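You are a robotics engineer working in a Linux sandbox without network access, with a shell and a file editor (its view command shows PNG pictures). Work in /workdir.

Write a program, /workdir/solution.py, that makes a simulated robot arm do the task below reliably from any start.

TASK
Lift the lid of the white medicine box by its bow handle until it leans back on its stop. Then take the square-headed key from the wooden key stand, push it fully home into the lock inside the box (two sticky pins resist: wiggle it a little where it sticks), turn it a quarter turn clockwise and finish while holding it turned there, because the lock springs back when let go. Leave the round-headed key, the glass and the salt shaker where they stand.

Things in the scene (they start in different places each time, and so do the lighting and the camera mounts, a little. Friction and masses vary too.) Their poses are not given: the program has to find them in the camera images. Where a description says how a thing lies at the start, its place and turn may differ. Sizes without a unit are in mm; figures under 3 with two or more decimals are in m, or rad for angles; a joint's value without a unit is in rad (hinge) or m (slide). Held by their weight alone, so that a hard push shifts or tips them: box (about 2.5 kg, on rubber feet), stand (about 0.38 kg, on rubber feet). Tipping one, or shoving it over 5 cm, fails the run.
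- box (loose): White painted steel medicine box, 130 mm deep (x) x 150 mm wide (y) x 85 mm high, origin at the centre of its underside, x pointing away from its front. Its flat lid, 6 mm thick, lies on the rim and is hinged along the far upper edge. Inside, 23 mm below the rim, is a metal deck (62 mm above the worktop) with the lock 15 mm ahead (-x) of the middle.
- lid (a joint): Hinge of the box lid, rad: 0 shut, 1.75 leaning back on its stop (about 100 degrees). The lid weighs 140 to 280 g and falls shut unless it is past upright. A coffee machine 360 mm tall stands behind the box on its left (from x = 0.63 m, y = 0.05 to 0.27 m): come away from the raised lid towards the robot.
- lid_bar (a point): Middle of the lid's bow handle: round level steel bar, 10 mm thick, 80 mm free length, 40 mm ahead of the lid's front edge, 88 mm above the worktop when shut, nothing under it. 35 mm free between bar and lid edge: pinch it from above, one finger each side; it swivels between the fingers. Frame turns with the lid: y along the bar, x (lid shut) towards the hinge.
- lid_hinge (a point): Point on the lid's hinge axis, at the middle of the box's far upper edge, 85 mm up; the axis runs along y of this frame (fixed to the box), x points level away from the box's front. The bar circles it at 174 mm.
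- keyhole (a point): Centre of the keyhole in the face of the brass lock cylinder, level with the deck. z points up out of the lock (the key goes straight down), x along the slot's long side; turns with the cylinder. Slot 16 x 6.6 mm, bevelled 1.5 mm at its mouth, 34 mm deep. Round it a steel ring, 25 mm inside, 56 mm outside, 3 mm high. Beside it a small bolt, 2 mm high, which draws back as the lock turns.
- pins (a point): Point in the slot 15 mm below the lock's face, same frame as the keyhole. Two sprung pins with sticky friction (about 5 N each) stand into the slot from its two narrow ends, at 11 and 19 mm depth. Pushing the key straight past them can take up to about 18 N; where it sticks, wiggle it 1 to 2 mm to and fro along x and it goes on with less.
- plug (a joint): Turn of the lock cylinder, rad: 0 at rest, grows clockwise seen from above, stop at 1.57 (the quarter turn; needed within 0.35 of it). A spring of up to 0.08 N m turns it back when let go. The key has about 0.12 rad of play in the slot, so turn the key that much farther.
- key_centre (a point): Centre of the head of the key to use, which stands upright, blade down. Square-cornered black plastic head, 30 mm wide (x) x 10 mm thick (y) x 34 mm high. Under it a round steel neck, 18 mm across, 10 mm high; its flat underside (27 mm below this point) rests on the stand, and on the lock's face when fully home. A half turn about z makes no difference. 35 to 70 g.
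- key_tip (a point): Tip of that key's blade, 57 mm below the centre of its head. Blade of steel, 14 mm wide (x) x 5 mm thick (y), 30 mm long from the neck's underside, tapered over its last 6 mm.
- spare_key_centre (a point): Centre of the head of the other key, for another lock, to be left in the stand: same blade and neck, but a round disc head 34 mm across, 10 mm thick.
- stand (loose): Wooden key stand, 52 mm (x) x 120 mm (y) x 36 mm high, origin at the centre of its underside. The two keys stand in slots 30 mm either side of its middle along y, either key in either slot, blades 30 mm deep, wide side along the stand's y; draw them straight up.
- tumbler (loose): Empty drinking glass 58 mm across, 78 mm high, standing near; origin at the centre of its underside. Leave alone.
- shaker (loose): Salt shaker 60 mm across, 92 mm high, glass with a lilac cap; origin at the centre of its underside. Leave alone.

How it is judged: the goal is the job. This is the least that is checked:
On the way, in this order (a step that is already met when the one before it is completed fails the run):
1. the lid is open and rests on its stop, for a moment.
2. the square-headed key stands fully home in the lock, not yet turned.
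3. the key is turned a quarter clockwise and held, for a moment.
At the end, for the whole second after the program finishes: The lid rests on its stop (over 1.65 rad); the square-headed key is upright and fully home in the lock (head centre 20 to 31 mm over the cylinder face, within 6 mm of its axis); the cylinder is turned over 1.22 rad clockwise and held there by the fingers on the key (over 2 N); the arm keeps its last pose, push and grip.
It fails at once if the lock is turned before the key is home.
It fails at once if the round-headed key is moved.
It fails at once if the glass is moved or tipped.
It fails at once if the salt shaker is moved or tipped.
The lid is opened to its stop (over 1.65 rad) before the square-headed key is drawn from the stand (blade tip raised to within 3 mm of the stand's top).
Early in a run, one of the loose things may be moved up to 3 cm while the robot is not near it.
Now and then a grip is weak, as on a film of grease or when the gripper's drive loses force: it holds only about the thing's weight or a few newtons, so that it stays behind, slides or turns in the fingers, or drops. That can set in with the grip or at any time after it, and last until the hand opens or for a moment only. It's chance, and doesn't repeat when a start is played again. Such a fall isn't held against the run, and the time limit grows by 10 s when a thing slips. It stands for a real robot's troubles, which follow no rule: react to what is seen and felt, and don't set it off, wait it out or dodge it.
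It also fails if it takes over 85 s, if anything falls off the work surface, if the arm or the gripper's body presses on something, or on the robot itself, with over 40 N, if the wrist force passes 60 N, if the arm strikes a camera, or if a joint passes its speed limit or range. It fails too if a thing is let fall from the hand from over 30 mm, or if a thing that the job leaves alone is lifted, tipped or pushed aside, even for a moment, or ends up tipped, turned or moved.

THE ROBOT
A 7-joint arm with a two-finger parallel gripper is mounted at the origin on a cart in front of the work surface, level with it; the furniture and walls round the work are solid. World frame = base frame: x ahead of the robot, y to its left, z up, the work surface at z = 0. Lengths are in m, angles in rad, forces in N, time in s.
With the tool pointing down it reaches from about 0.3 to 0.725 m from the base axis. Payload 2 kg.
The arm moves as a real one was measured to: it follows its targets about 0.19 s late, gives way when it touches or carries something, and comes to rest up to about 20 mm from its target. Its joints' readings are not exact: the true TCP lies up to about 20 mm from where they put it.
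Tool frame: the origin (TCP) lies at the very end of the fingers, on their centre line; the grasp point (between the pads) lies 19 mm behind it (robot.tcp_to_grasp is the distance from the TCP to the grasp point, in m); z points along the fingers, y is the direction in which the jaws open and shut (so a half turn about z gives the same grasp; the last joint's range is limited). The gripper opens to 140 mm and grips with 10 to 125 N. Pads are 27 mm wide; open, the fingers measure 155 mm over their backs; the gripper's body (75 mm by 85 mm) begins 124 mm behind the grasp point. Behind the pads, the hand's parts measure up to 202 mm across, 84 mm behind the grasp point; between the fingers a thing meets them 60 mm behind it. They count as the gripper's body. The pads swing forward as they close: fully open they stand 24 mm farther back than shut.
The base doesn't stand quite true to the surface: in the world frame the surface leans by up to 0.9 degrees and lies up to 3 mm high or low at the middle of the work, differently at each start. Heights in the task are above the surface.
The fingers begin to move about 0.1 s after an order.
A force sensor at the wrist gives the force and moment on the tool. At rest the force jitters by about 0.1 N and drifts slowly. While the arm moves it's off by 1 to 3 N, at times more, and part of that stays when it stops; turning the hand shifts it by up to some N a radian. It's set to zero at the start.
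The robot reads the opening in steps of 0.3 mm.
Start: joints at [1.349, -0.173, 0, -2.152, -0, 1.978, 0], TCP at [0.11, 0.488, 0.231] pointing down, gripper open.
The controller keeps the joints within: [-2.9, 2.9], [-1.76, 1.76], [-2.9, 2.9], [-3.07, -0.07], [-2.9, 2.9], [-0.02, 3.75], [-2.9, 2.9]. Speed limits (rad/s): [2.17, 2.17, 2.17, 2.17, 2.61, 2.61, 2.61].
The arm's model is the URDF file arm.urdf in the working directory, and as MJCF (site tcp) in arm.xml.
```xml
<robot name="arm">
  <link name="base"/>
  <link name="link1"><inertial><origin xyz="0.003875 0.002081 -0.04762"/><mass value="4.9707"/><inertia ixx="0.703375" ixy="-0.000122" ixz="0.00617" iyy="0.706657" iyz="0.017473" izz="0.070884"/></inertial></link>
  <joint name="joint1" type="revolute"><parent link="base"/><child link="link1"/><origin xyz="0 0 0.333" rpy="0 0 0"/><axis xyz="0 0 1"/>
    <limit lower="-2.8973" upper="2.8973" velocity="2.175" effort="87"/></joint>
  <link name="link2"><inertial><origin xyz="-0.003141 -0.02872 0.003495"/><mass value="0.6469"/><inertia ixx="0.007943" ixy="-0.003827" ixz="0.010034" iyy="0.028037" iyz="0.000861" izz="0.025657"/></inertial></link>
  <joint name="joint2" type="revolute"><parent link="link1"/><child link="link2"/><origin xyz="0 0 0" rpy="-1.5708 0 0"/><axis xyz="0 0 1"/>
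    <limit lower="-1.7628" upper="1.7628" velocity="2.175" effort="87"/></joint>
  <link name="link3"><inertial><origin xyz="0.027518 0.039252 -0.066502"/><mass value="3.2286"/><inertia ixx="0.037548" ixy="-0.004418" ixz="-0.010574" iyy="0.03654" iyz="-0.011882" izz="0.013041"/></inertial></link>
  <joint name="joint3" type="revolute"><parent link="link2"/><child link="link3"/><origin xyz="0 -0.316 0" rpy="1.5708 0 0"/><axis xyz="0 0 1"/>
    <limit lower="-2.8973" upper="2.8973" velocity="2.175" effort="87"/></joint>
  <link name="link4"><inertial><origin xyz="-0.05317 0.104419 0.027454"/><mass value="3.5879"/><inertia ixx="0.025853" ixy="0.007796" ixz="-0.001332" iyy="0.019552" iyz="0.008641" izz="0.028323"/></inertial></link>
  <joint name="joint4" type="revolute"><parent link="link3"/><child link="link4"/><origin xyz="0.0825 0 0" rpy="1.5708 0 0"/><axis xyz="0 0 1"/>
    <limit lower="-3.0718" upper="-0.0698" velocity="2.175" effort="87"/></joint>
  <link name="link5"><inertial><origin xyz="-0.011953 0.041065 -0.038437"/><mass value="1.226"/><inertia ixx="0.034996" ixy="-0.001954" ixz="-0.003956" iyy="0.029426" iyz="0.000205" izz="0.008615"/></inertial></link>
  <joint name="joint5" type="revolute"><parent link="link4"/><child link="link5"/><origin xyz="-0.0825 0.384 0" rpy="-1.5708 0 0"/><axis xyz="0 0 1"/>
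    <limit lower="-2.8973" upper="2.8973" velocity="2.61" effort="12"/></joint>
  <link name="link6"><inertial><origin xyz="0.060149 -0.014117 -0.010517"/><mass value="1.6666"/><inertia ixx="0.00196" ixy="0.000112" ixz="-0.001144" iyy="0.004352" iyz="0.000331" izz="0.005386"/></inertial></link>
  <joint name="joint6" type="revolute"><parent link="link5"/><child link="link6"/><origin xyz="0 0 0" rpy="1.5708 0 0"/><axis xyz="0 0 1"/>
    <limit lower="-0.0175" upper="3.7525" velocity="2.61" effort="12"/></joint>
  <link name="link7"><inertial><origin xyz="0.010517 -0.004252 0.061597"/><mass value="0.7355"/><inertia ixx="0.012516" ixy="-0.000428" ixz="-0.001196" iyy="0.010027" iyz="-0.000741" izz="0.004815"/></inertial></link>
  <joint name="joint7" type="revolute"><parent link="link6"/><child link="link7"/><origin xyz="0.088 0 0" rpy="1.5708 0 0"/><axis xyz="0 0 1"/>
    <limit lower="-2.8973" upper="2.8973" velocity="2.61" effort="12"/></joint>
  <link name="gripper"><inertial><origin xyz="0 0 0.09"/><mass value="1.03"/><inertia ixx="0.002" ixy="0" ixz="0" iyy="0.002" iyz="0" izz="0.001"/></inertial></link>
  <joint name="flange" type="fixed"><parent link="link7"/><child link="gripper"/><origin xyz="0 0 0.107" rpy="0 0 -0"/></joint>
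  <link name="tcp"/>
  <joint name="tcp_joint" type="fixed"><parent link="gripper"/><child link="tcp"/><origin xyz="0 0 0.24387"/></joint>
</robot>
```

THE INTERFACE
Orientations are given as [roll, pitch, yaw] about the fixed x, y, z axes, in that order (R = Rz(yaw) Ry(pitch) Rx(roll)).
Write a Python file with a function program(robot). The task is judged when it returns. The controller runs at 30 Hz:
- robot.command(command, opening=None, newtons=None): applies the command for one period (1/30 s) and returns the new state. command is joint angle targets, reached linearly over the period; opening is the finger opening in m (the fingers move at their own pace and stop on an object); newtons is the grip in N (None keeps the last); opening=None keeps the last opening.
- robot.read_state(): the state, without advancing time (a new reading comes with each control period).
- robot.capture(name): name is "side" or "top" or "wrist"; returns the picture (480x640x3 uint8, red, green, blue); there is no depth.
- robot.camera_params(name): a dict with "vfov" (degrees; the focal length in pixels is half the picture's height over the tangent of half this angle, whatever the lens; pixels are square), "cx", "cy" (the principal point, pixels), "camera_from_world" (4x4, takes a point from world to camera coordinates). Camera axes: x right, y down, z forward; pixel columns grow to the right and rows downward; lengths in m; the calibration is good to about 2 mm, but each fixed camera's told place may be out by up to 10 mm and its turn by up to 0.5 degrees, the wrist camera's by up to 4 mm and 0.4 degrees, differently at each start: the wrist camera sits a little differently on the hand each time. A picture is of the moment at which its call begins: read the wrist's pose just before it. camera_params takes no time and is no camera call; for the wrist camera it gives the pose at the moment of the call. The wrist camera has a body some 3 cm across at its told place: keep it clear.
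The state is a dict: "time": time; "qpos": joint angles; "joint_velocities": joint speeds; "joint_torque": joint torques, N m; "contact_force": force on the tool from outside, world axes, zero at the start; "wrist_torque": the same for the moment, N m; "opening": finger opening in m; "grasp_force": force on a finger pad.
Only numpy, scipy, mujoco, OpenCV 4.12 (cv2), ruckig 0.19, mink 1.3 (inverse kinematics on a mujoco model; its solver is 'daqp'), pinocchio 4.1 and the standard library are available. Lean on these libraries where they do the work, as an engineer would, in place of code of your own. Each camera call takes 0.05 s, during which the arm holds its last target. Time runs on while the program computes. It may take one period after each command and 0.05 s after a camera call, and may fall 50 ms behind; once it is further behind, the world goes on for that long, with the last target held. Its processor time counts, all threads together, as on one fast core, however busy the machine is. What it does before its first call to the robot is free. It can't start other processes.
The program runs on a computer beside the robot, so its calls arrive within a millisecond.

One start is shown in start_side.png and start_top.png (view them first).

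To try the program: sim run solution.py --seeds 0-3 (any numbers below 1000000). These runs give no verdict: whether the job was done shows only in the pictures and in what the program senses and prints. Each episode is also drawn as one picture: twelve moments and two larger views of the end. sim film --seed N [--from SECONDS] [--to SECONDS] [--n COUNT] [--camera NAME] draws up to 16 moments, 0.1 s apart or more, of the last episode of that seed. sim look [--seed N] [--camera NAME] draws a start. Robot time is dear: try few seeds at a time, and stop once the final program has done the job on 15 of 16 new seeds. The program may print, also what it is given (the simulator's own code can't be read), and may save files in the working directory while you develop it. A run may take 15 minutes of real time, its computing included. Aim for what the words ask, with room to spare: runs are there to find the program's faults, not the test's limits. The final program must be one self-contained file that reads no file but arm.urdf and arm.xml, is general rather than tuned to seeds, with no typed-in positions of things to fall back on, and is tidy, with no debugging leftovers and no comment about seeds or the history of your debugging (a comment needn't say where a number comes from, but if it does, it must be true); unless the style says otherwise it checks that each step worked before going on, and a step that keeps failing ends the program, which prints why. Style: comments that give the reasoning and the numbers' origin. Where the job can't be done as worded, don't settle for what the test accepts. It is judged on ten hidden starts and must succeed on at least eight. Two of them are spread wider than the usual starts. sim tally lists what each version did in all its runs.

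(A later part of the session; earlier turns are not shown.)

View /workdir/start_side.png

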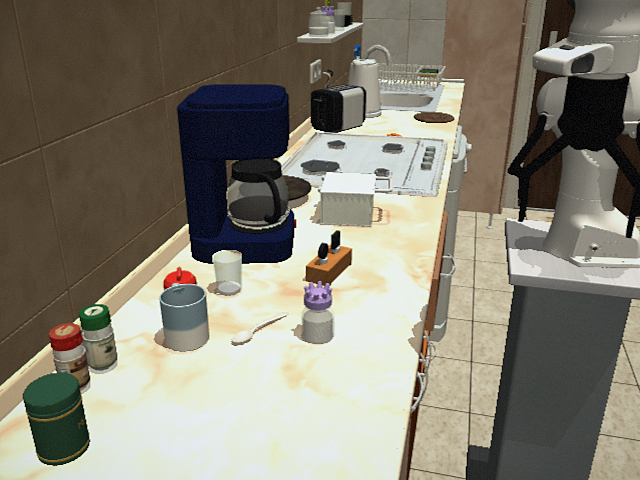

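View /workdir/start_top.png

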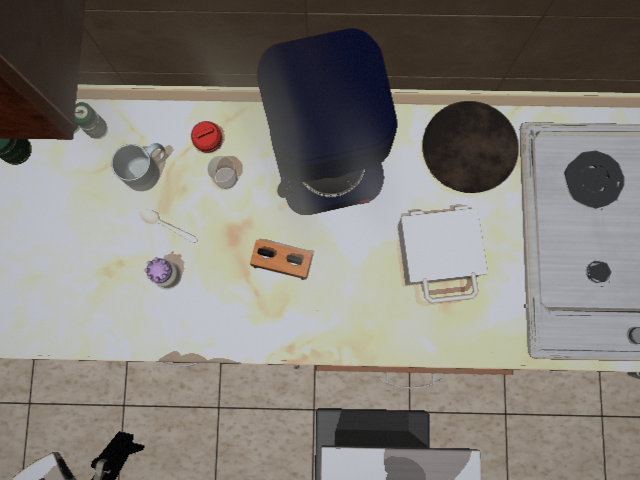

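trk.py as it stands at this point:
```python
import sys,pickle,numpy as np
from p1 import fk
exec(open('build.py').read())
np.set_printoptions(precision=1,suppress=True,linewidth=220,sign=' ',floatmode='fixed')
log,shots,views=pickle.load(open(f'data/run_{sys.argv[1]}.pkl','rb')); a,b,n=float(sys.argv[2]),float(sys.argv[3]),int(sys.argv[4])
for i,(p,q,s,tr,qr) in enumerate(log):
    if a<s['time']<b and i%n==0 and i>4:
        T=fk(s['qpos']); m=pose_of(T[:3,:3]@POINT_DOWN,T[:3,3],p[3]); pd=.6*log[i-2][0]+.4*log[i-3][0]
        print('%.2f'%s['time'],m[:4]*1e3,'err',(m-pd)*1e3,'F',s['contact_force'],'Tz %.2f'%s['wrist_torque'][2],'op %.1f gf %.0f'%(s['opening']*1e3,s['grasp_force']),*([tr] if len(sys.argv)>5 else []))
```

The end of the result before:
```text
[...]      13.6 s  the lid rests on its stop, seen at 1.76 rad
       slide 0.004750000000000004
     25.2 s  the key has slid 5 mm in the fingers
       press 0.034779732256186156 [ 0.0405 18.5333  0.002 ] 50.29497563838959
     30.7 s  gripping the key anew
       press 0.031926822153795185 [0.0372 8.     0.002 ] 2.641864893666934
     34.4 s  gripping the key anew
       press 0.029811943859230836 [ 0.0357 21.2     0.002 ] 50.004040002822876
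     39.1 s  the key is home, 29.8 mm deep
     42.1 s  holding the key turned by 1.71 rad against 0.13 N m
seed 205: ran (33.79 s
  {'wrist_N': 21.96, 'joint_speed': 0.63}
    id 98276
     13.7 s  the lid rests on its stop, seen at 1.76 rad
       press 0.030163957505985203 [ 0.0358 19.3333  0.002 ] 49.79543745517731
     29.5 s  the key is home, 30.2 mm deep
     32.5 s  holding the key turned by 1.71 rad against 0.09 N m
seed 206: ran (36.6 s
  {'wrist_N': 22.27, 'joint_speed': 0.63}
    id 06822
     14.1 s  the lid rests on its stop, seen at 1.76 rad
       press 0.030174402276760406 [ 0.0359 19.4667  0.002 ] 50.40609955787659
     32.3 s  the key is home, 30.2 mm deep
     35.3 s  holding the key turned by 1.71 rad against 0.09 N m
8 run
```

```bash
cd /workdir; python - <<'E'
import pickle,cv2,numpy as np
rows=[]
for id in ('48410','98255','65318'):
    log,shots,views=pickle.load(open(f'data/run_{id}.pkl','rb'))
    print(id,[(round(l[2]['time'],1),round(l[2]['grasp_force'])) for a,l in zip(log,log[1:]) if abs(a[2]['grasp_force']-l[2]['grasp_force'])>3])
    rows.append(np.hstack([cv2.resize(np.uint8(255*(shots[k][3][228:278,310:365,::-1]/255)**.6),None,fx=7,fy=7,interpolation=cv2.INTER_NEAREST) for k in (9,10,11,12)]))
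cv2.imwrite('m.png',np.vstack(rows))
ims=[cv2.imread(f'pics/{f}')[675:,:600] for f in sorted(__import__('os').listdir('pics')) if f.startswith('film_') and int(f.split('_')[2][:-4]) in range(200,207)]
print(len(ims)); ims=[i[60:400,130:510] for i in ims]+[ims[0][60:400,130:510]*0]
cv2.imwrite('m2.png',np.vstack([np.hstack(ims[:4]),np.hstack(ims[4:8])]))
E
```

View /workdir/m.png

View /workdir/m2.png

```text
48410 [(7.4, 22), (11.4, 0), (18.2, 50), (20.8, 21), (20.9, 7), (21.0, 56), (29.6, 0), (31.8, 50)]
98255 [(7.1, 22), (11.1, 0), (17.8, 50), (29.6, 0), (31.7, 50), (32.0, 15), (32.1, 6), (32.2, 56)]
65318 [(7.3, 22), (11.3, 0), (18.8, 50), (30.8, 0), (32.7, 49), (32.9, 21), (32.9, 7), (33.1, 2), (36.3, 49)]
7
```

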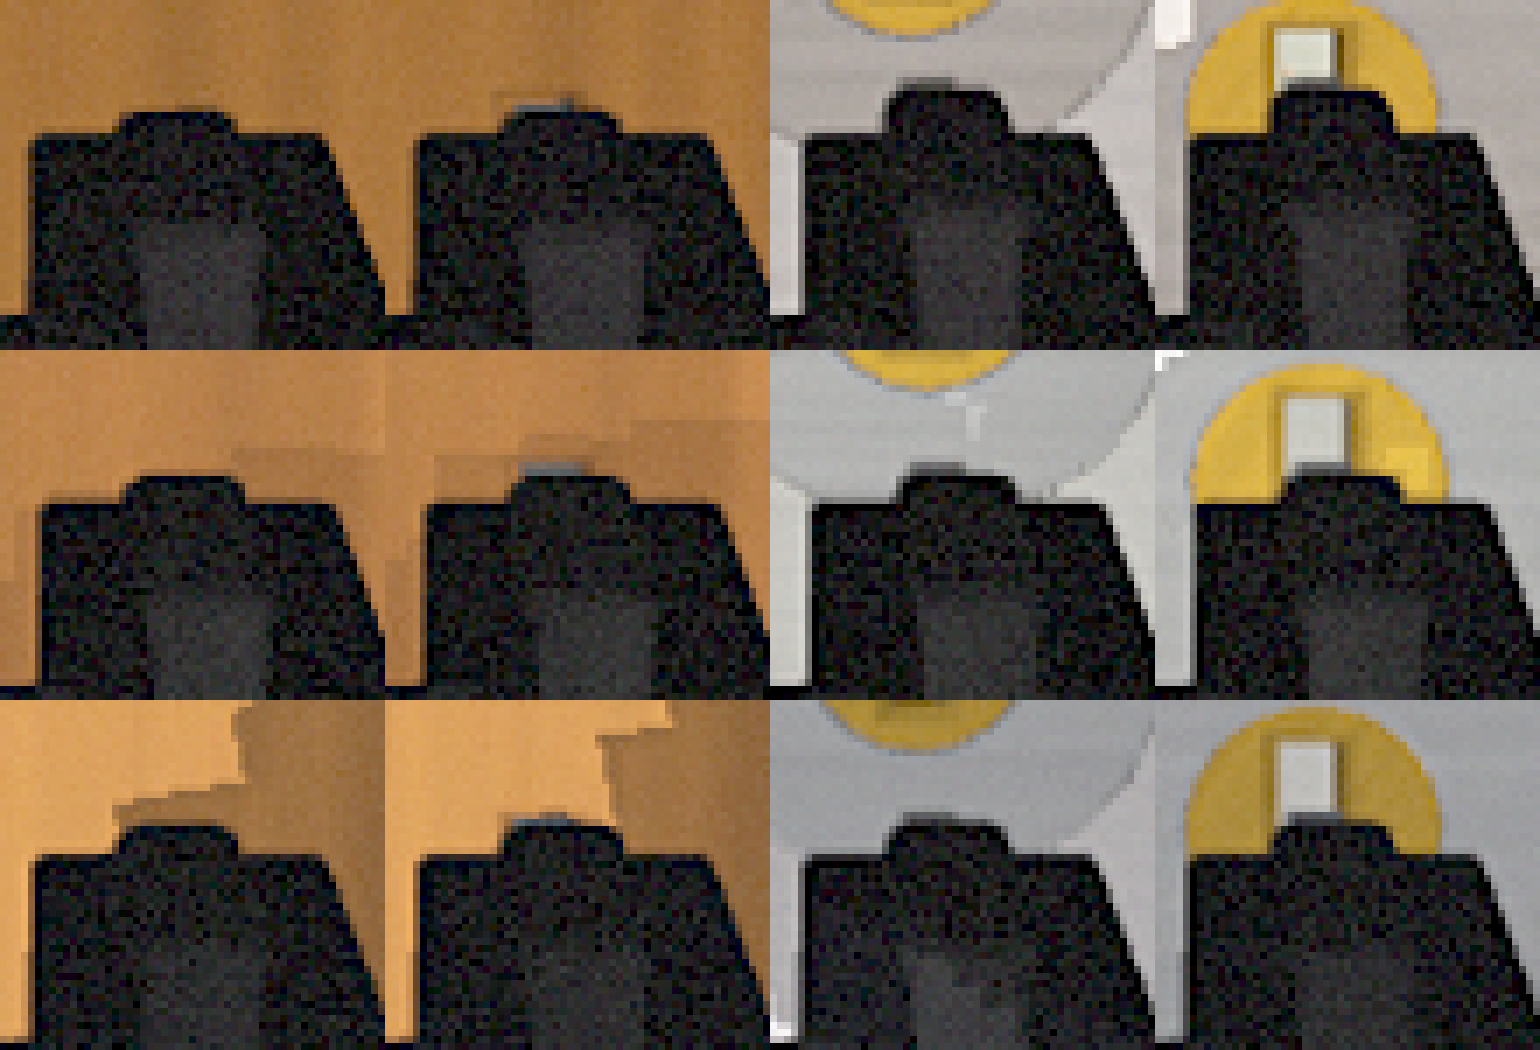

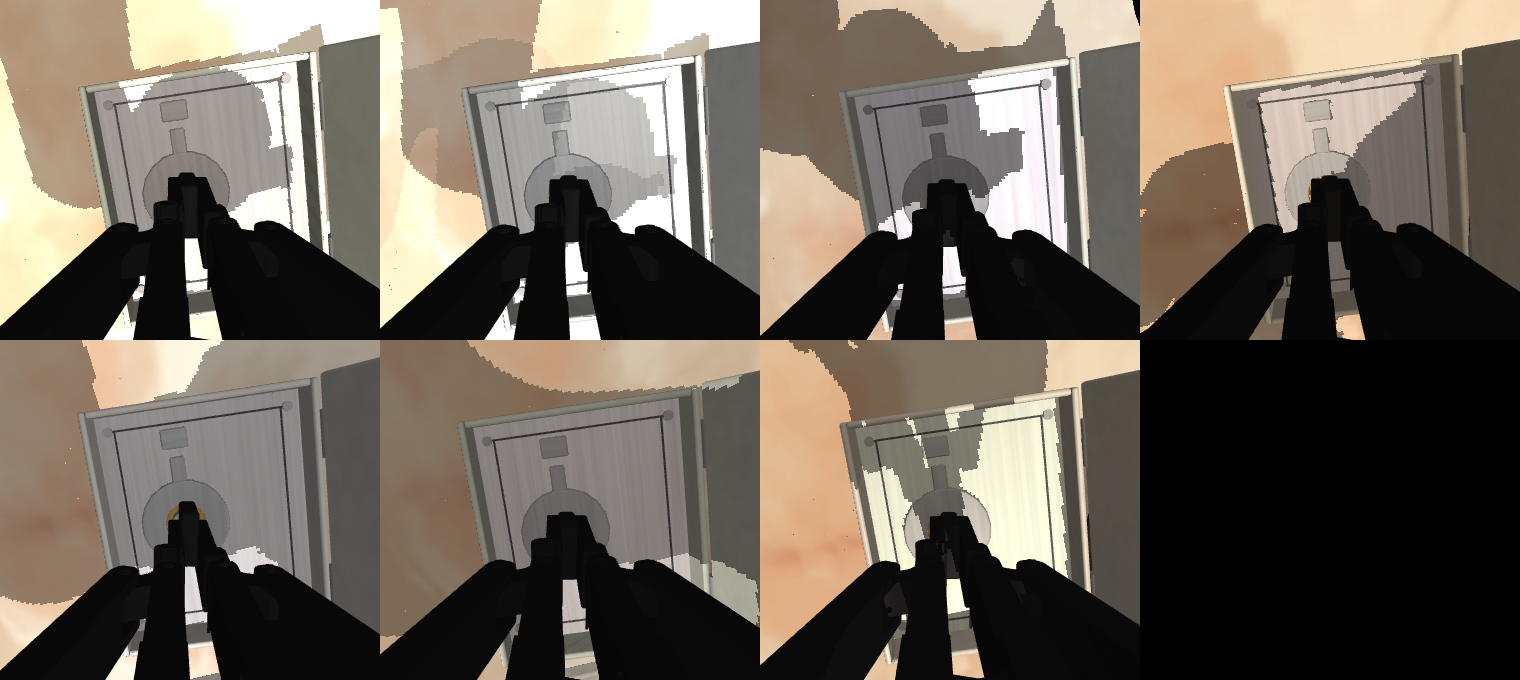

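```bash
cd /workdir; python trk.py 65318 30.4 42.2 4; grep -A22 "seed 204" out.txt | grep lock
```

```text
30.46 [ 574.8 -113.4   81.6 -131.4] err [-0.5  0.8  3.4  0.7  1.7  5.2] F [ 0.4 -0.3 10.8] Tz 0.00 op 8.1 gf 51
30.59 [ 574.9 -113.4   81.9 -131.3] err [ 0.7  0.6  1.9  0.7  1.7  4.8] F [ 0.4 -0.1  6.3] Tz -0.00 op 8.1 gf 51
30.73 [ 575.1 -113.4   82.1 -131.3] err [ 0.7  0.6  1.1  0.7  1.6  4.3] F [-0.3 -0.0  3.5] Tz 0.00 op 8.1 gf 50
30.86 [ 575.5 -113.5   82.1 -131.4] err [ 1.0  0.5  1.1  0.7  1.4  3.3] F [ 0.1  0.2  0.2] Tz 0.00 op 17.7 gf 0
30.99 [ 576.1 -113.6   82.3 -131.3] err [ 1.6  0.4  1.3  0.8  1.1  1.6] F [-0.1  0.0 -0.0] Tz 0.01 op 18.0 gf 0
31.12 [ 576.1 -113.5   82.2 -131.3] err [ 1.6  0.5  1.2  0.7  1.1  1.6] F [ 0.1 -0.0 -0.3] Tz -0.00 op 18.0 gf 0
31.26 [ 576.1 -113.5   82.3 -131.3] err [ 1.6  0.5  1.2  0.8  1.1  1.5] F [ 0.1 -0.4  0.2] Tz 0.01 op 12.9 gf 0
31.39 [ 576.1 -113.6   82.3 -131.3] err [ 1.6  0.4  1.2  0.8  1.1  1.6] F [ 0.5 -0.2 -0.1] Tz 0.01 op 12.9 gf 0
31.52 [ 576.3 -113.6   81.4 -131.3] err [ 0.2 -0.0  0.4  0.0 -0.1 -0.3] F [ 0.2  0.2 -0.1] Tz -0.00 op 12.9 gf 0
31.66 [ 577.3 -113.8   80.0 -131.2] err [ 1.2 -0.2  1.0  0.1 -0.4 -2.2] F [ 0.4  0.2  2.2] Tz 0.00 op 12.9 gf 1
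31.79 [ 577.4 -113.8   79.9 -131.2] err [ 1.2 -0.1  2.9  0.1 -0.4 -2.3] F [-0.4 -0.1  2.6] Tz 0.00 op 12.9 gf 1
31.93 [ 577.6 -113.8   79.8 -131.2] err [ 1.4 -0.2  4.9  0.1 -0.5 -2.9] F [-0.6  0.4  3.7] Tz -0.00 op 12.9 gf 2
32.06 [ 577.8 -113.8   79.8 -131.2] err [ 1.5 -0.2  6.8  0.1 -0.6 -3.3] F [-0.9  0.6  4.9] Tz -0.00 op 12.9 gf 2
32.19 [ 578.0 -113.9   79.9 -131.2] err [ 1.6 -0.2  6.3  0.1 -0.6 -3.3] F [-1.1  1.0  1.9] Tz 0.01 op 12.9 gf 1
32.33 [ 578.6 -114.0   80.5 -131.3] err [ 1.6 -0.2  3.1  0.0 -0.5 -3.1] F [-0.2 -0.0  0.4] Tz -0.00 op 12.9 gf 0
32.46 [ 579.9 -114.3   81.7 -131.3] err [ 2.3 -0.5  0.7  0.0 -0.8 -3.9] F [-0.1  0.0  0.3] Tz -0.01 op 12.9 gf 0
32.59 [ 580.2 -114.3   82.1 -131.2] err [ 2.5 -0.5  0.3  0.1 -0.8 -4.0] F [-0.0  0.1 -0.2] Tz -0.00 op 12.9 gf 0
32.73 [ 580.3 -114.3   82.2 -131.2] err [ 2.6 -0.5  0.4  0.1 -0.8 -4.2] F [-0.9 -0.0  1.5] Tz 0.01 op 8.1 gf 50
32.86 [ 580.3 -114.3   82.2 -131.3] err [ 2.6 -0.5  0.5 -0.0 -0.8 -4.2] F [-0.5 -0.2  1.1] Tz -0.00 op 8.1 gf 50
32.99 [ 577.6 -114.0   81.3 -131.6] err [ 3.2 -0.0  0.6  0.5  0.2 -3.0] F [-4.3  0.9  0.4] Tz -0.00 op 10.0 gf 4
33.12 [ 578.7 -114.0   79.9 -131.3] err [ 4.2  0.0  2.0  0.8 -0.1 -5.7] F [-0.2  0.5  3.5] Tz 0.01 op 10.0 gf 3
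33.26 [ 578.8 -114.1   79.9 -131.3] err [ 4.2  0.0  4.6  0.8 -0.2 -5.9] F [ 0.1  0.6  3.8] Tz 0.01 op 10.0 gf 3
33.39 [ 578.9 -114.1   79.9 -131.4] err [ 4.3 -0.0  5.1  0.7 -0.2 -6.1] F [-0.1  0.5  4.2] Tz 0.01 op 10.0 gf 4
33.52 [ 578.8 -114.1   79.8 -131.3] err [ 4.1  0.0  5.0  0.8 -0.2 -5.9] F [ 0.1  0.2  5.8] Tz -0.00 op 10.0 gf 5
33.66 [ 579.0 -114.1   79.7 -131.3] err [ 4.0  0.0  5.0  0.8 -0.2 -5.9] F [ 0.2  0.7  7.8] Tz 0.00 op 10.0 gf 5
33.79 [ 578.6 -114.0   79.6 -131.3] err [ 5.9 -0.2  5.0  0.8 -0.3 -7.0] F [-0.2  0.2 10.1] Tz 0.00 op 10.0 gf 6
33.92 [ 579.5 -114.1   79.6 -131.1] err [ 5.2 -0.1  5.1  1.0 -0.4 -7.4] F [-0.5  1.3 11.1] Tz -0.01 op 10.0 gf 7
34.06 [ 580.7 -114.3   79.6 -131.0] err [ 4.4  0.0  4.7  1.1 -0.3 -6.4] F [-0.5  0.3  8.5] Tz -0.01 op 10.0 gf 5
34.19 [ 579.9 -114.1   79.7 -131.0] err [ 5.4 -0.1  3.4  1.0 -0.2 -6.0] F [-0.0 -0.2  6.1] Tz 0.00 op 10.0 gf 4
34.33 [ 579.8 -114.1   79.9 -131.0] err [ 5.6 -0.1  1.9  1.1 -0.2 -6.0] F [-0.1 -0.3  4.6] Tz -0.00 op 10.0 gf 3
34.46 [ 579.8 -114.1   79.9 -131.1] err [ 5.3 -0.1  1.2  1.0 -0.2 -6.0] F [ 0.0 -0.0  4.0] Tz 0.00 op 10.0 gf 3
34.59 [ 579.9 -114.1   80.0 -131.1] err [ 5.4 -0.1  1.3  1.0 -0.2 -6.2] F [ 0.2  0.2 -0.2] Tz -0.01 op 17.7 gf 0
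34.73 [ 579.6 -114.1   79.8 -131.0] err [ 5.1 -0.0  1.1  1.1 -0.1 -5.7] F [ 0.0 -0.1  0.2] Tz -0.00 op 18.0 gf 0
34.86 [ 579.6 -114.1   79.8 -131.0] err [ 5.1 -0.1  1.1  1.0 -0.2 -5.8] F [-0.1  0.0 -0.1] Tz -0.01 op 18.0 gf 0
34.99 [ 579.8 -113.8   80.2 -130.6] err [ 5.3  0.2  1.5  1.5 -0.2 -6.4] F [ 0.1  0.3  0.7] Tz -0.00 op 12.9 gf 0
35.12 [ 579.8 -113.8   80.2 -130.6] err [ 5.3  0.2  1.5  1.5 -0.2 -6.4] F [ 0.1  0.3  1.1] Tz -0.01 op 12.9 gf 0
35.26 [ 580.2 -113.8   80.0 -130.5] err [ 0.4  0.0  1.1  0.0 -0.1 -1.0] F [-0.4  0.5  2.0] Tz 0.01 op 12.9 gf 1
35.39 [ 580.3 -113.8   80.0 -130.5] err [ 0.4  0.1  3.1  0.0 -0.1 -1.2] F [-0.8  0.2  2.7] Tz -0.01 op 12.9 gf 1
35.52 [ 580.4 -113.8   79.9 -130.5] err [ 0.5  0.1  5.0  0.1 -0.1 -1.5] F [-1.1  0.4  4.0] Tz -0.00 op 12.9 gf 2
35.66 [ 580.5 -113.8   79.9 -130.5] err [ 0.5  0.1  6.9  0.0 -0.2 -1.7] F [-1.5  0.3  5.3] Tz -0.01 op 12.9 gf 2
35.79 [ 580.6 -113.9   79.9 -130.5] err [ 0.6  0.1  7.3  0.0 -0.2 -1.9] F [-2.0  0.8  4.0] Tz -0.00 op 12.9 gf 2
35.92 [ 580.9 -113.9   80.3 -130.5] err [ 0.8 -0.0  4.4  0.0 -0.3 -1.8] F [-0.2  0.2  0.2] Tz 0.00 op 12.9 gf 0
36.06 [ 582.1 -114.1   81.2 -130.4] err [ 1.7 -0.3  1.4  0.1 -0.6 -3.2] F [ 0.1  0.1 -0.0] Tz -0.01 op 12.9 gf 0
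36.19 [ 582.8 -114.2   82.1 -130.5] err [ 2.4 -0.5  0.3 -0.1 -0.8 -3.8] F [ 0.1 -0.2  0.2] Tz 0.00 op 12.9 gf 0
36.33 [ 582.9 -114.2   82.3 -130.4] err [ 2.5 -0.5  0.4  0.0 -0.8 -4.1] F [-1.4  0.3  1.2] Tz 0.01 op 8.1 gf 50
36.46 [ 582.9 -114.2   82.3 -130.4] err [ 2.5 -0.4  0.4  0.1 -0.8 -4.1] F [-1.0  0.1  1.5] Tz 0.00 op 8.1 gf 50
36.59 [ 582.0 -114.2   82.1 -130.7] err [ 5.2 -0.3  0.8  0.7 -0.7 -7.4] F [ 7.9  0.1  3.6] Tz 0.01 op 8.1 gf 50
36.73 [ 582.7 -114.3   82.1 -130.7] err [  8.2  -0.2   3.4   1.4  -1.5 -15.0] F [-1.6  0.4  4.8] Tz 0.00 op 8.1 gf 50
36.86 [ 582.5 -114.2   82.3 -130.7] err [  8.3  -0.2   5.4   1.4  -1.5 -15.1] F [ 0.7 -0.3  2.0] Tz 0.00 op 8.1 gf 50
36.99 [ 581.8 -114.1   82.0 -130.7] err [  8.2  -0.2   5.2   1.4  -1.3 -14.0] F [ 0.1  0.1  6.3] Tz 0.01 op 8.1 gf 50
37.12 [ 581.9 -114.2   81.9 -130.8] err [  6.3   0.0   5.0   1.3  -0.8 -10.9] F [-0.8 -0.1  7.6] Tz 0.00 op 8.1 gf 50
37.26 [ 581.7 -114.1   81.8 -130.7] err [ 5.8  0.1  5.0  1.3 -0.5 -8.9] F [ 1.0 -0.4  8.6] Tz 0.00 op 8.1 gf 51
37.39 [ 581.6 -114.1   81.8 -130.6] err [  8.6  -0.2   5.2   1.5  -1.0 -12.1] F [ 1.2 -0.2 10.2] Tz 0.01 op 8.1 gf 51
37.52 [ 581.8 -114.1   81.7 -130.7] err [  8.3  -0.2   5.1   1.4  -1.0 -12.0] F [-0.2  0.2 12.7] Tz 0.01 op 8.1 gf 51
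37.66 [ 581.8 -114.2   81.5 -130.8] err [ 5.6  0.1  5.0  1.3 -0.2 -7.4] F [-0.0  0.1 13.7] Tz -0.00 op 8.1 gf 51
37.79 [ 581.5 -114.1   81.5 -130.8] err [ 6.3  0.0  5.1  1.3 -0.2 -7.6] F [ 1.5 -0.0 14.0] Tz -0.01 op 8.1 gf 51
37.92 [ 581.5 -114.1   81.4 -130.7] err [  8.8  -0.2   5.2   1.4  -0.9 -11.6] F [  0.9   0.2  16.7] Tz -0.01 op 8.1 gf 51
38.06 [ 581.6 -114.1   81.3 -130.7] err [ 7.4 -0.1  5.1  1.4 -0.6 -9.8] F [-0.6  0.3 18.5] Tz 0.00 op 8.1 gf 52
38.19 [ 581.7 -114.2   81.2 -130.8] err [ 5.2  0.2  5.1  1.3  0.1 -6.0] F [-0.7  0.4 20.6] Tz -0.01 op 8.1 gf 52
38.33 [ 581.4 -114.1   81.1 -130.7] err [ 6.9  0.0  5.1  1.4 -0.2 -7.8] F [  1.5   0.0  21.2] Tz -0.00 op 8.1 gf 52
38.46 [ 581.3 -114.1   81.1 -130.7] err [  8.7  -0.2   5.2   1.4  -0.8 -11.0] F [ 0.9 -0.2 23.3] Tz 0.00 op 8.1 gf 52
38.59 [ 581.6 -114.1   81.0 -130.6] err [ 6.5  0.1  5.0  1.4 -0.2 -7.7] F [-0.3  0.0 24.3] Tz -0.00 op 8.1 gf 52
38.73 [ 581.5 -114.1   81.2 -130.7] err [ 5.4  0.2  4.5  1.4  0.2 -5.3] F [ 1.5 -0.1 18.7] Tz -0.00 op 8.1 gf 52
38.86 [ 581.3 -114.1   81.6 -130.8] err [ 7.2 -0.1  3.3  1.3  0.1 -5.7] F [ 3.5 -0.6 10.4] Tz -0.01 op 8.1 gf 51
38.99 [ 581.7 -114.2   81.9 -130.7] err [ 7.4 -0.2  1.9  1.4 -0.0 -6.4] F [ 1.8 -0.4  4.8] Tz 0.00 op 8.1 gf 50
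39.12 [ 581.7 -114.2   82.0 -130.8] err [ 7.3 -0.2  1.2  1.3 -0.0 -6.6] F [ 1.5 -0.1  3.7] Tz -0.00 op 8.1 gf 50
39.26 [ 581.7 -114.2   82.0 -131.2] err [ 7.3 -0.2  1.2  2.7 -0.1 -6.6] F [ 1.4 -0.1  4.0] Tz 0.00 op 8.1 gf 50
39.39 [ 581.7 -114.1   82.0 -142.7] err [ 7.3 -0.1  1.2  4.8 -0.1 -6.6] F [ 1.1 -0.4  3.8] Tz 0.02 op 8.1 gf 50
39.52 [ 581.7 -114.2   82.0 -176.4] err [ 7.3 -0.2  1.2  5.4 -0.1 -6.6] F [ 0.7 -0.7  3.7] Tz 0.03 op 8.1 gf 50
39.66 [ 581.7 -114.4   82.0 -237.1] err [ 7.3 -0.4  1.3  5.1 -0.1 -6.7] F [ 0.7 -1.6  3.6] Tz 0.05 op 8.1 gf 50
39.79 [ 581.5 -115.2   82.0 -326.2] err [ 7.1 -1.2  1.2  4.1 -0.5 -6.5] F [ 0.6 -1.6  4.1] Tz 0.05 op 8.1 gf 50
39.92 [ 581.3 -116.1   82.0 -442.4] err [ 6.9 -2.1  1.3  2.8 -0.8 -6.4] F [-0.0 -2.4  3.9] Tz 0.07 op 8.1 gf 50
40.06 [ 580.7 -117.2   82.0 -581.9] err [ 6.3 -3.1  1.2  1.3 -1.2 -6.0] F [ 0.2 -2.4  5.1] Tz 0.07 op 8.1 gf 50
40.19 [ 580.0 -118.2   82.0 -739.3] err [ 5.6 -4.2  1.2 -0.2 -1.3 -5.6] F [-0.7 -5.1  4.4] Tz 0.08 op 8.1 gf 50
40.33 [ 579.0 -119.2   82.0 -907.6] err [ 4.6 -5.2  1.2 -1.6 -1.6 -5.0] F [-2.0 -3.5  5.6] Tz 0.08 op 8.1 gf 50
40.46 [  577.9  -120.1    82.0 -1079.2] err [ 3.5 -6.0  1.2 -2.6 -1.8 -4.2] F [-3.2 -4.6  4.8] Tz 0.10 op 8.1 gf 50
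40.59 [  576.6  -120.7    82.0 -1246.1] err [ 2.2 -6.6  1.2 -2.9 -2.6 -2.7] F [-3.0 -5.1  6.6] Tz 0.10 op 8.1 gf 50
40.73 [  575.4  -121.1    82.0 -1401.5] err [ 1.0 -7.0  1.2 -3.2 -2.3 -0.8] F [-4.2 -4.7  6.4] Tz 0.11 op 8.1 gf 50
40.86 [  574.3  -121.2    82.0 -1538.0] err [-0.1 -7.1  1.2 -2.7 -2.7  1.2] F [-5.3 -4.7  8.0] Tz 0.11 op 8.1 gf 50
40.99 [  573.4  -121.3    81.9 -1651.2] err [-1.0 -7.2  1.2 -2.3 -2.3  3.2] F [-5.8 -4.7  8.7] Tz 0.12 op 8.1 gf 50
41.12 [  572.7  -121.2    81.9 -1737.0] err [-1.7 -7.1  1.2 -1.4 -2.4  4.2] F [-6.3 -4.2  7.9] Tz 0.13 op 8.1 gf 50
41.26 [  572.3  -121.1    82.0 -1795.0] err [-2.1 -7.0  1.2 -0.3 -2.2  5.2] F [-7.2 -4.1  8.8] Tz 0.12 op 8.1 gf 50
41.39 [  571.9  -121.1    81.9 -1826.8] err [-2.4 -7.0  1.2  1.1 -2.2  6.1] F [-6.8 -3.8  9.1] Tz 0.13 op 8.1 gf 50
41.52 [  571.8  -121.1    81.9 -1838.1] err [-2.5 -7.0  1.1  2.4 -2.1  6.4] F [-6.5 -3.9  9.1] Tz 0.12 op 8.1 gf 50
41.66 [  571.9  -121.1    81.9 -1838.7] err [-2.4 -7.0  1.2  3.4 -2.1  6.3] F [-6.4 -3.8  8.8] Tz 0.13 op 8.1 gf 50
41.79 [  571.9  -121.0    81.9 -1838.7] err [-2.4 -7.0  1.2  3.4 -2.1  6.3] F [-6.5 -3.8  8.6] Tz 0.14 op 8.1 gf 50
41.92 [  571.9  -121.1    82.0 -1838.7] err [-2.4 -7.0  1.2  3.4 -2.1  6.3] F [-6.6 -3.7  8.9] Tz 0.14 op 8.1 gf 50
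42.06 [  571.9  -121.0    81.9 -1838.7] err [-2.5 -6.9  1.2  3.4 -2.1  6.4] F [-6.5 -3.7  9.0] Tz 0.13 op 8.1 gf 50
       lock [ 0.5753 -0.1148  0.0686 -0.1331 -0.0162 -0.0223] 0.8151260504201681
       lock [ 0.5746 -0.1142  0.0688 -0.1321 -0.0162 -0.0223] 0.8571428571428571
```

```bash
cd /workdir; python - <<'E'
import pickle,glob,numpy as np
np.set_printoptions(precision=1,suppress=True,linewidth=200)
for f in sorted(glob.glob('data/run_*')):
    log,shots,views=pickle.load(open(f,'rb'))
    t=np.array([l[2]['time'] for l in log]); F=np.array([l[2]['contact_force'] for l in log]); n=np.linalg.norm(F,axis=1)
    g=lambda a,b:n[(t>a)&(t<b)].max()
    print(f[9:14],'%.1f %.1f %.1f %.1f'%(g(0,7),g(7,12),g(12,17),g(17,25)),F[np.searchsorted(t,6.5)],F[-1], 'max %.0f'%n.max())
E
```

```text
00829 3.7 6.0 2.9 3.9 [-0.1  0.   0.9] [2.6 0.4 0.7] max 22
06822 3.3 6.0 3.6 3.5 [ 0.6  0.1 -0. ] [-3.6 -0.7  8. ] max 33
11328 4.4 6.3 4.7 4.3 [ 0.1 -1.  -0.5] [-1.4 -2.5  6.1] max 21
20486 3.9 6.1 3.1 3.6 [0.3 1.9 0.7] [ 2.  -0.7  2.8] max 23
21863 4.1 8.3 3.1 4.2 [-0.6  0.4  0. ] [2.6 0.8 0.1] max 22
25598 5.3 6.8 4.3 3.9 [1.2 0.1 1.4] [2.9 1.4 1.8] max 35
34054 5.5 15.9 6.3 5.1 [ 3.8 -0.8  1.6] [ 2.4 -1.8  2.5] max 26
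35048 5.0 6.9 4.9 5.7 [-0.9  2.4  1.1] [-0.8  1.4  3.9] max 22
37529 5.4 5.2 4.5 4.8 [1.9 0.5 0.5] [5.3 1.8 0.1] max 25
42846 4.5 15.2 3.5 4.2 [-0.4  1.3 -0.5] [-0.1 -0.3 -0.5] max 15
47480 5.1 6.6 4.6 4.6 [-1.3  1.5  0.4] [0.1 0.9 1.7] max 23
48410 3.8 9.1 2.9 3.0 [ 0.7 -0.3 -0.9] [ 2.2 -2.1  0. ] max 24
49734 5.6 6.4 4.4 4.4 [ 1.8  0.6 -1.8] [-3.6  0.5  8.3] max 24
51570 5.2 7.4 4.1 4.2 [ 1.8  0.7 -0.1] [ 4.7  1.5 -0.1] max 30
57813 5.4 17.3 3.2 3.3 [-0.8 -0.1 -0.8] [-6.9 -3.  11. ] max 48
59600 4.6 5.8 3.8 4.0 [0.4 0.8 1.5] [ 1.1 -1.1  1.1] max 31
60007 4.7 6.4 5.0 3.6 [ 0.7 -1.6  0.9] [-1.  -2.6  3.8] max 24
63911 4.8 8.0 4.8 5.9 [-2.5  1.2  0.6] [ 0.4  1.3 -0.3] max 23
65318 3.6 5.2 3.4 4.7 [-0.4 -1.  -0.6] [-6.5 -3.7  9. ] max 25
74918 6.0 19.1 3.7 5.1 [-0.7 -0.2 -0.3] [-6.6 -4.3 10.9] max 55
86682 6.6 9.9 6.8 6.5 [-4.8 -2.   1.7] [-8.8 -1.2  8. ] max 26
96170 3.9 7.5 3.9 4.1 [-0.9 -0.6  1.3] [ 0.8 -0.7  1.7] max 33
98255 5.3 5.9 3.5 4.4 [ 0.4 -1.  -0.8] [1.1 0.6 4.1] max 25
98276 4.1 8.8 3.4 5.7 [-1.1 -0.5  0.7] [1.7 0.7 1. ] max 22
98937 6.2 7.9 6.6 6.4 [ 1.5 -3.9  1.1] [-0.3 -4.6  4.8] max 36
```

```bash
cd /workdir; python trk.py 34054 6.9 11.6 3; python - <<'E'
import pickle,glob,numpy as np
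np.set_printoptions(precision=1,suppress=True,linewidth=200)
for id in ('34054','86682','48410','98276','21863'):
    log,shots,views=pickle.load(open(f'data/run_{id}.pkl','rb'))
    t=np.array([l[2]['time'] for l in log]); F=np.array([l[2]['contact_force'] for l in log]); F-=F[np.searchsorted(t,6.1)]; n=np.linalg.norm(F,axis=1)*(t>7)*(t<12); k=n.argmax(); print(id,t[k],F[k-1:k+2].tolist().__repr__()[:0],F[k-1],F[k],F[k+1])
E
```

```text
6.94 [  441.0   -42.2    74.3 -1510.0] err [-0.0  0.3 -0.1  1.2  0.0 -0.3] F [ 2.7 -1.2 -1.3] Tz -0.07 op 34.1 gf 0
7.04 [  441.5   -42.4    73.5 -1510.9] err [ 0.5  0.1  0.7  0.4 -0.4 -1.8] F [ 3.2 -0.7  0.5] Tz -0.06 op 34.1 gf 0
7.14 [  441.5   -42.4    73.4 -1511.0] err [ 0.5  0.1  0.7  0.4 -0.4 -1.8] F [ 3.3 -0.7  0.1] Tz -0.07 op 34.1 gf 0
7.24 [  441.3   -42.3    73.1 -1510.9] err [ 0.3  0.1  0.4  0.5 -0.4 -1.1] F [ 3.7 -0.8  0.0] Tz -0.06 op 34.1 gf 0
7.34 [  441.2   -42.3    73.0 -1510.8] err [ 0.2  0.1  0.3  0.5 -0.3 -0.8] F [ 3.2 -0.3  0.1] Tz -0.07 op 20.0 gf 0
7.44 [  438.8   -42.4    72.9 -1511.4] err [-2.2  0.0  0.2 -0.1  0.1  5.3] F [ 2.9 -0.7 -0.8] Tz -0.04 op 8.7 gf 21
7.54 [  438.9   -42.4    72.9 -1511.6] err [-2.1  0.0  0.2 -0.2  0.1  5.3] F [ 2.1 -0.6  0.3] Tz -0.07 op 8.7 gf 22
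7.64 [  438.9   -42.4    72.9 -1511.5] err [-2.1  0.0  0.2 -0.2  0.1  5.3] F [ 2.2 -0.7  0.0] Tz -0.04 op 8.7 gf 22
7.74 [  438.9   -42.4    72.9 -1511.4] err [-2.1  0.0 -0.1 -0.1  0.1  5.5] F [ 2.2 -0.7  0.0] Tz -0.05 op 8.7 gf 22
7.84 [  438.9   -42.4    72.9 -1511.5] err [-2.2 -0.0 -0.8 -0.2  0.0  6.3] F [ 2.5 -0.6 -1.0] Tz -0.06 op 8.7 gf 21
7.94 [  438.9   -42.4    73.2 -1511.5] err [-2.2 -0.0 -2.1 -0.1 -0.1  7.5] F [ 2.4 -0.4 -1.4] Tz -0.06 op 8.7 gf 21
8.04 [  439.0   -42.4    74.4 -1511.6] err [-2.2 -0.1 -3.5 -0.2 -0.5  8.2] F [ 1.8 -0.5 -2.0] Tz -0.05 op 8.7 gf 21
8.14 [  439.2   -42.4    77.2 -1511.8] err [-2.3 -0.1 -4.6 -0.4 -1.0  9.1] F [ 1.8 -0.8 -1.9] Tz -0.05 op 8.7 gf 21
8.24 [  439.4   -42.4    81.7 -1512.3] err [-2.5 -0.2 -5.3 -0.9 -1.5 10.2] F [ 2.3 -0.6 -2.1] Tz -0.04 op 8.7 gf 21
8.34 [  440.0   -42.4    87.7 -1513.3] err [-2.7 -0.4 -5.8 -1.9 -2.1 11.4] F [ 1.9 -1.0 -2.4] Tz -0.03 op 8.7 gf 21
8.44 [  441.0   -42.4    95.2 -1514.1] err [-2.9 -0.5 -6.1 -2.7 -2.8 11.6] F [ 3.3 -1.3 -3.8] Tz -0.04 op 8.7 gf 21
8.54 [  442.7   -42.3   104.1 -1514.4] err [-3.2 -0.7 -6.4 -3.0 -3.6 11.0] F [ 3.1 -2.3 -2.6] Tz -0.03 op 8.7 gf 21
8.64 [  445.0   -42.2   114.3 -1514.4] err [-3.7 -0.8 -6.5 -3.1 -4.1 10.8] F [ 1.0 -2.8 -3.0] Tz -0.04 op 8.7 gf 21
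8.74 [  448.4   -42.1   125.6 -1514.7] err [-4.2 -1.1 -6.4 -3.3 -4.4 11.1] F [ 1.8 -2.6 -3.0] Tz -0.06 op 8.7 gf 21
8.84 [  452.7   -41.9   137.6 -1515.0] err [-5.0 -1.4 -6.4 -3.7 -4.3 12.1] F [ 0.8 -1.8 -3.7] Tz -0.05 op 8.7 gf 21
8.94 [  458.2   -41.7   150.0 -1515.7] err [-5.9 -1.7 -6.5 -4.3 -3.8 13.6] F [ 0.9 -1.5 -2.2] Tz -0.03 op 8.7 gf 20
9.04 [  464.8   -41.3   162.5 -1516.0] err [-7.1 -2.0 -6.5 -4.6 -3.4 15.7] F [ 1.4 -0.6 -0.7] Tz -0.04 op 8.7 gf 20
9.14 [  472.7   -40.9   175.0 -1516.2] err [-8.4 -2.3 -6.5 -4.9 -3.7 18.2] F [-2.2 -0.7 -0.3] Tz -0.05 op 8.7 gf 20
9.24 [  481.6   -40.4   186.9 -1515.9] err [-10.1  -2.5  -6.4  -4.6  -3.9  22.3] F [-3.0 -1.0  1.4] Tz -0.06 op 8.7 gf 20
9.34 [  492.4   -39.7   199.2 -1515.4] err [-11.0  -2.7  -5.1  -4.0  -4.1  21.8] F [-2.7 -0.9  1.9] Tz -0.07 op 8.7 gf 20
9.44 [  505.1   -39.0   211.3 -1514.7] err [-10.9  -2.8  -2.9  -3.4  -4.2  18.3] F [-2.7 -1.8  3.1] Tz -0.07 op 8.7 gf 20
9.54 [  518.6   -38.1   222.0 -1513.6] err [-10.8  -2.9  -1.0  -2.3  -4.2  16.0] F [-2.4 -0.3  4.3] Tz -0.10 op 8.7 gf 20
9.64 [  532.7   -37.2   231.0 -1512.7] err [-10.4  -2.9   0.8  -1.3  -3.8  14.2] F [-0.5 -0.8  2.4] Tz -0.12 op 8.7 gf 20
9.74 [  547.8   -36.2   237.9 -1512.0] err [-8.9 -2.8  1.8 -0.6 -3.5 10.7] F [ 0.1 -1.6  3.1] Tz -0.12 op 8.7 gf 20
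9.84 [  562.6   -35.2   243.0 -1511.7] err [-7.4 -2.6  2.3 -0.4 -3.3  7.8] F [ 1.0 -1.9  3.3] Tz -0.12 op 8.7 gf 20
9.94 [  576.6   -34.2   246.7 -1511.8] err [-6.1 -2.4  2.7 -0.4 -3.1  5.5] F [ 0.9 -0.8  3.3] Tz -0.13 op 8.7 gf 20
10.04 [  589.5   -33.4   248.9 -1511.7] err [-5.0 -2.3  2.7 -0.4 -2.9  3.8] F [ 1.4 -0.6  3.2] Tz -0.13 op 8.7 gf 20
10.14 [  601.0   -32.5   250.2 -1511.6] err [-4.1 -2.1  2.6 -0.2 -2.7  2.7] F [ 1.4 -0.4  3.5] Tz -0.13 op 8.7 gf 21
10.24 [  611.0   -31.8   250.7 -1511.5] err [-3.4 -1.9  2.5 -0.2 -2.4  1.9] F [ 2.7 -0.3  4.3] Tz -0.11 op 8.7 gf 21
10.34 [  619.5   -31.2   250.7 -1511.4] err [-3.0 -1.8  2.4 -0.1 -2.3  1.4] F [ 1.1 -0.4  2.6] Tz -0.11 op 8.7 gf 21
10.44 [  626.4   -30.7   250.4 -1511.4] err [-2.6 -1.7  2.2 -0.1 -2.1  1.1] F [ 1.0 -0.4  2.4] Tz -0.12 op 8.7 gf 21
10.54 [  631.8   -30.3   250.0 -1511.2] err [-2.4 -1.6  2.0  0.1 -1.9  0.9] F [ 1.9 -0.2  3.4] Tz -0.12 op 8.7 gf 21
10.64 [  635.8   -30.0   249.6 -1511.1] err [-2.2 -1.5  1.9  0.3 -1.9  0.9] F [ 2.6 -0.5  2.4] Tz -0.11 op 8.7 gf 21
10.74 [  638.5   -29.8   249.2 -1511.0] err [-2.1 -1.5  1.9  0.3 -1.8  0.9] F [ 1.8 -0.3  2.0] Tz -0.13 op 8.7 gf 21
10.84 [  640.1   -29.7   249.0 -1511.0] err [-2.1 -1.5  1.8  0.4 -1.8  0.9] F [ 2.1 -0.8  2.7] Tz -0.11 op 8.7 gf 21
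10.94 [  640.9   -29.7   248.9 -1511.0] err [-2.0 -1.5  1.8  0.4 -1.8  0.8] F [ 2.1 -0.1  3.0] Tz -0.07 op 8.7 gf 21
11.04 [  641.0   -29.7   248.9 -1511.0] err [-2.1 -1.5  1.8  0.3 -1.9  0.9] F [ 1.7  0.1  2.6] Tz -0.07 op 8.7 gf 21
11.14 [  641.0   -29.7   248.9 -1511.0] err [-2.1 -1.5  1.8  0.3 -1.8  1.0] F [ 1.7  0.4  2.5] Tz -0.06 op 8.7 gf 21
11.24 [  641.0   -29.7   248.9 -1511.0] err [-2.1 -1.5  1.8  0.3 -1.9  1.0] F [ 1.8  0.1  2.8] Tz -0.05 op 8.7 gf 21
11.34 [  641.0   -29.7   248.9 -1510.9] err [-2.1 -1.5  1.8  0.4 -1.8  1.0] F [ 1.8  0.2  2.8] Tz -0.07 op 8.7 gf 21
11.44 [  641.0   -29.7   248.8 -1511.0] err [-2.2 -1.5  1.7  0.3 -1.8  1.2] F [ 2.7  0.1  0.6] Tz -0.05 op 14.5 gf 0
11.54 [  640.8   -29.7   247.6 -1511.1] err [-2.3 -1.5  0.5  0.3 -1.7  3.1] F [ 2.7 -0.1  0.6] Tz -0.06 op 33.8 gf 0
34054 7.375  [-0.   0.4  0.6] [-12.8  -2.6  12.8] [ 0.1 -0.3  1.4]
86682 9.525  [-3.6 -0.4 -0.4] [-5.1 -0.4  2.5] [-3.7  0.2  1.2]
48410 9.3917  [-4.7  0.4  2.5] [-7.4  1.1  5.3] [-6.3  1.3  2.9]
98276 9.3417  [-5.6 -0.4  0.8] [-6.8  1.1  3.9] [-6.4  0.4  3.7]
21863 9.625  [-4.7 -1.1  2.8] [-5.9 -0.6  5.7] [-5.3 -0.1  4.4]
```

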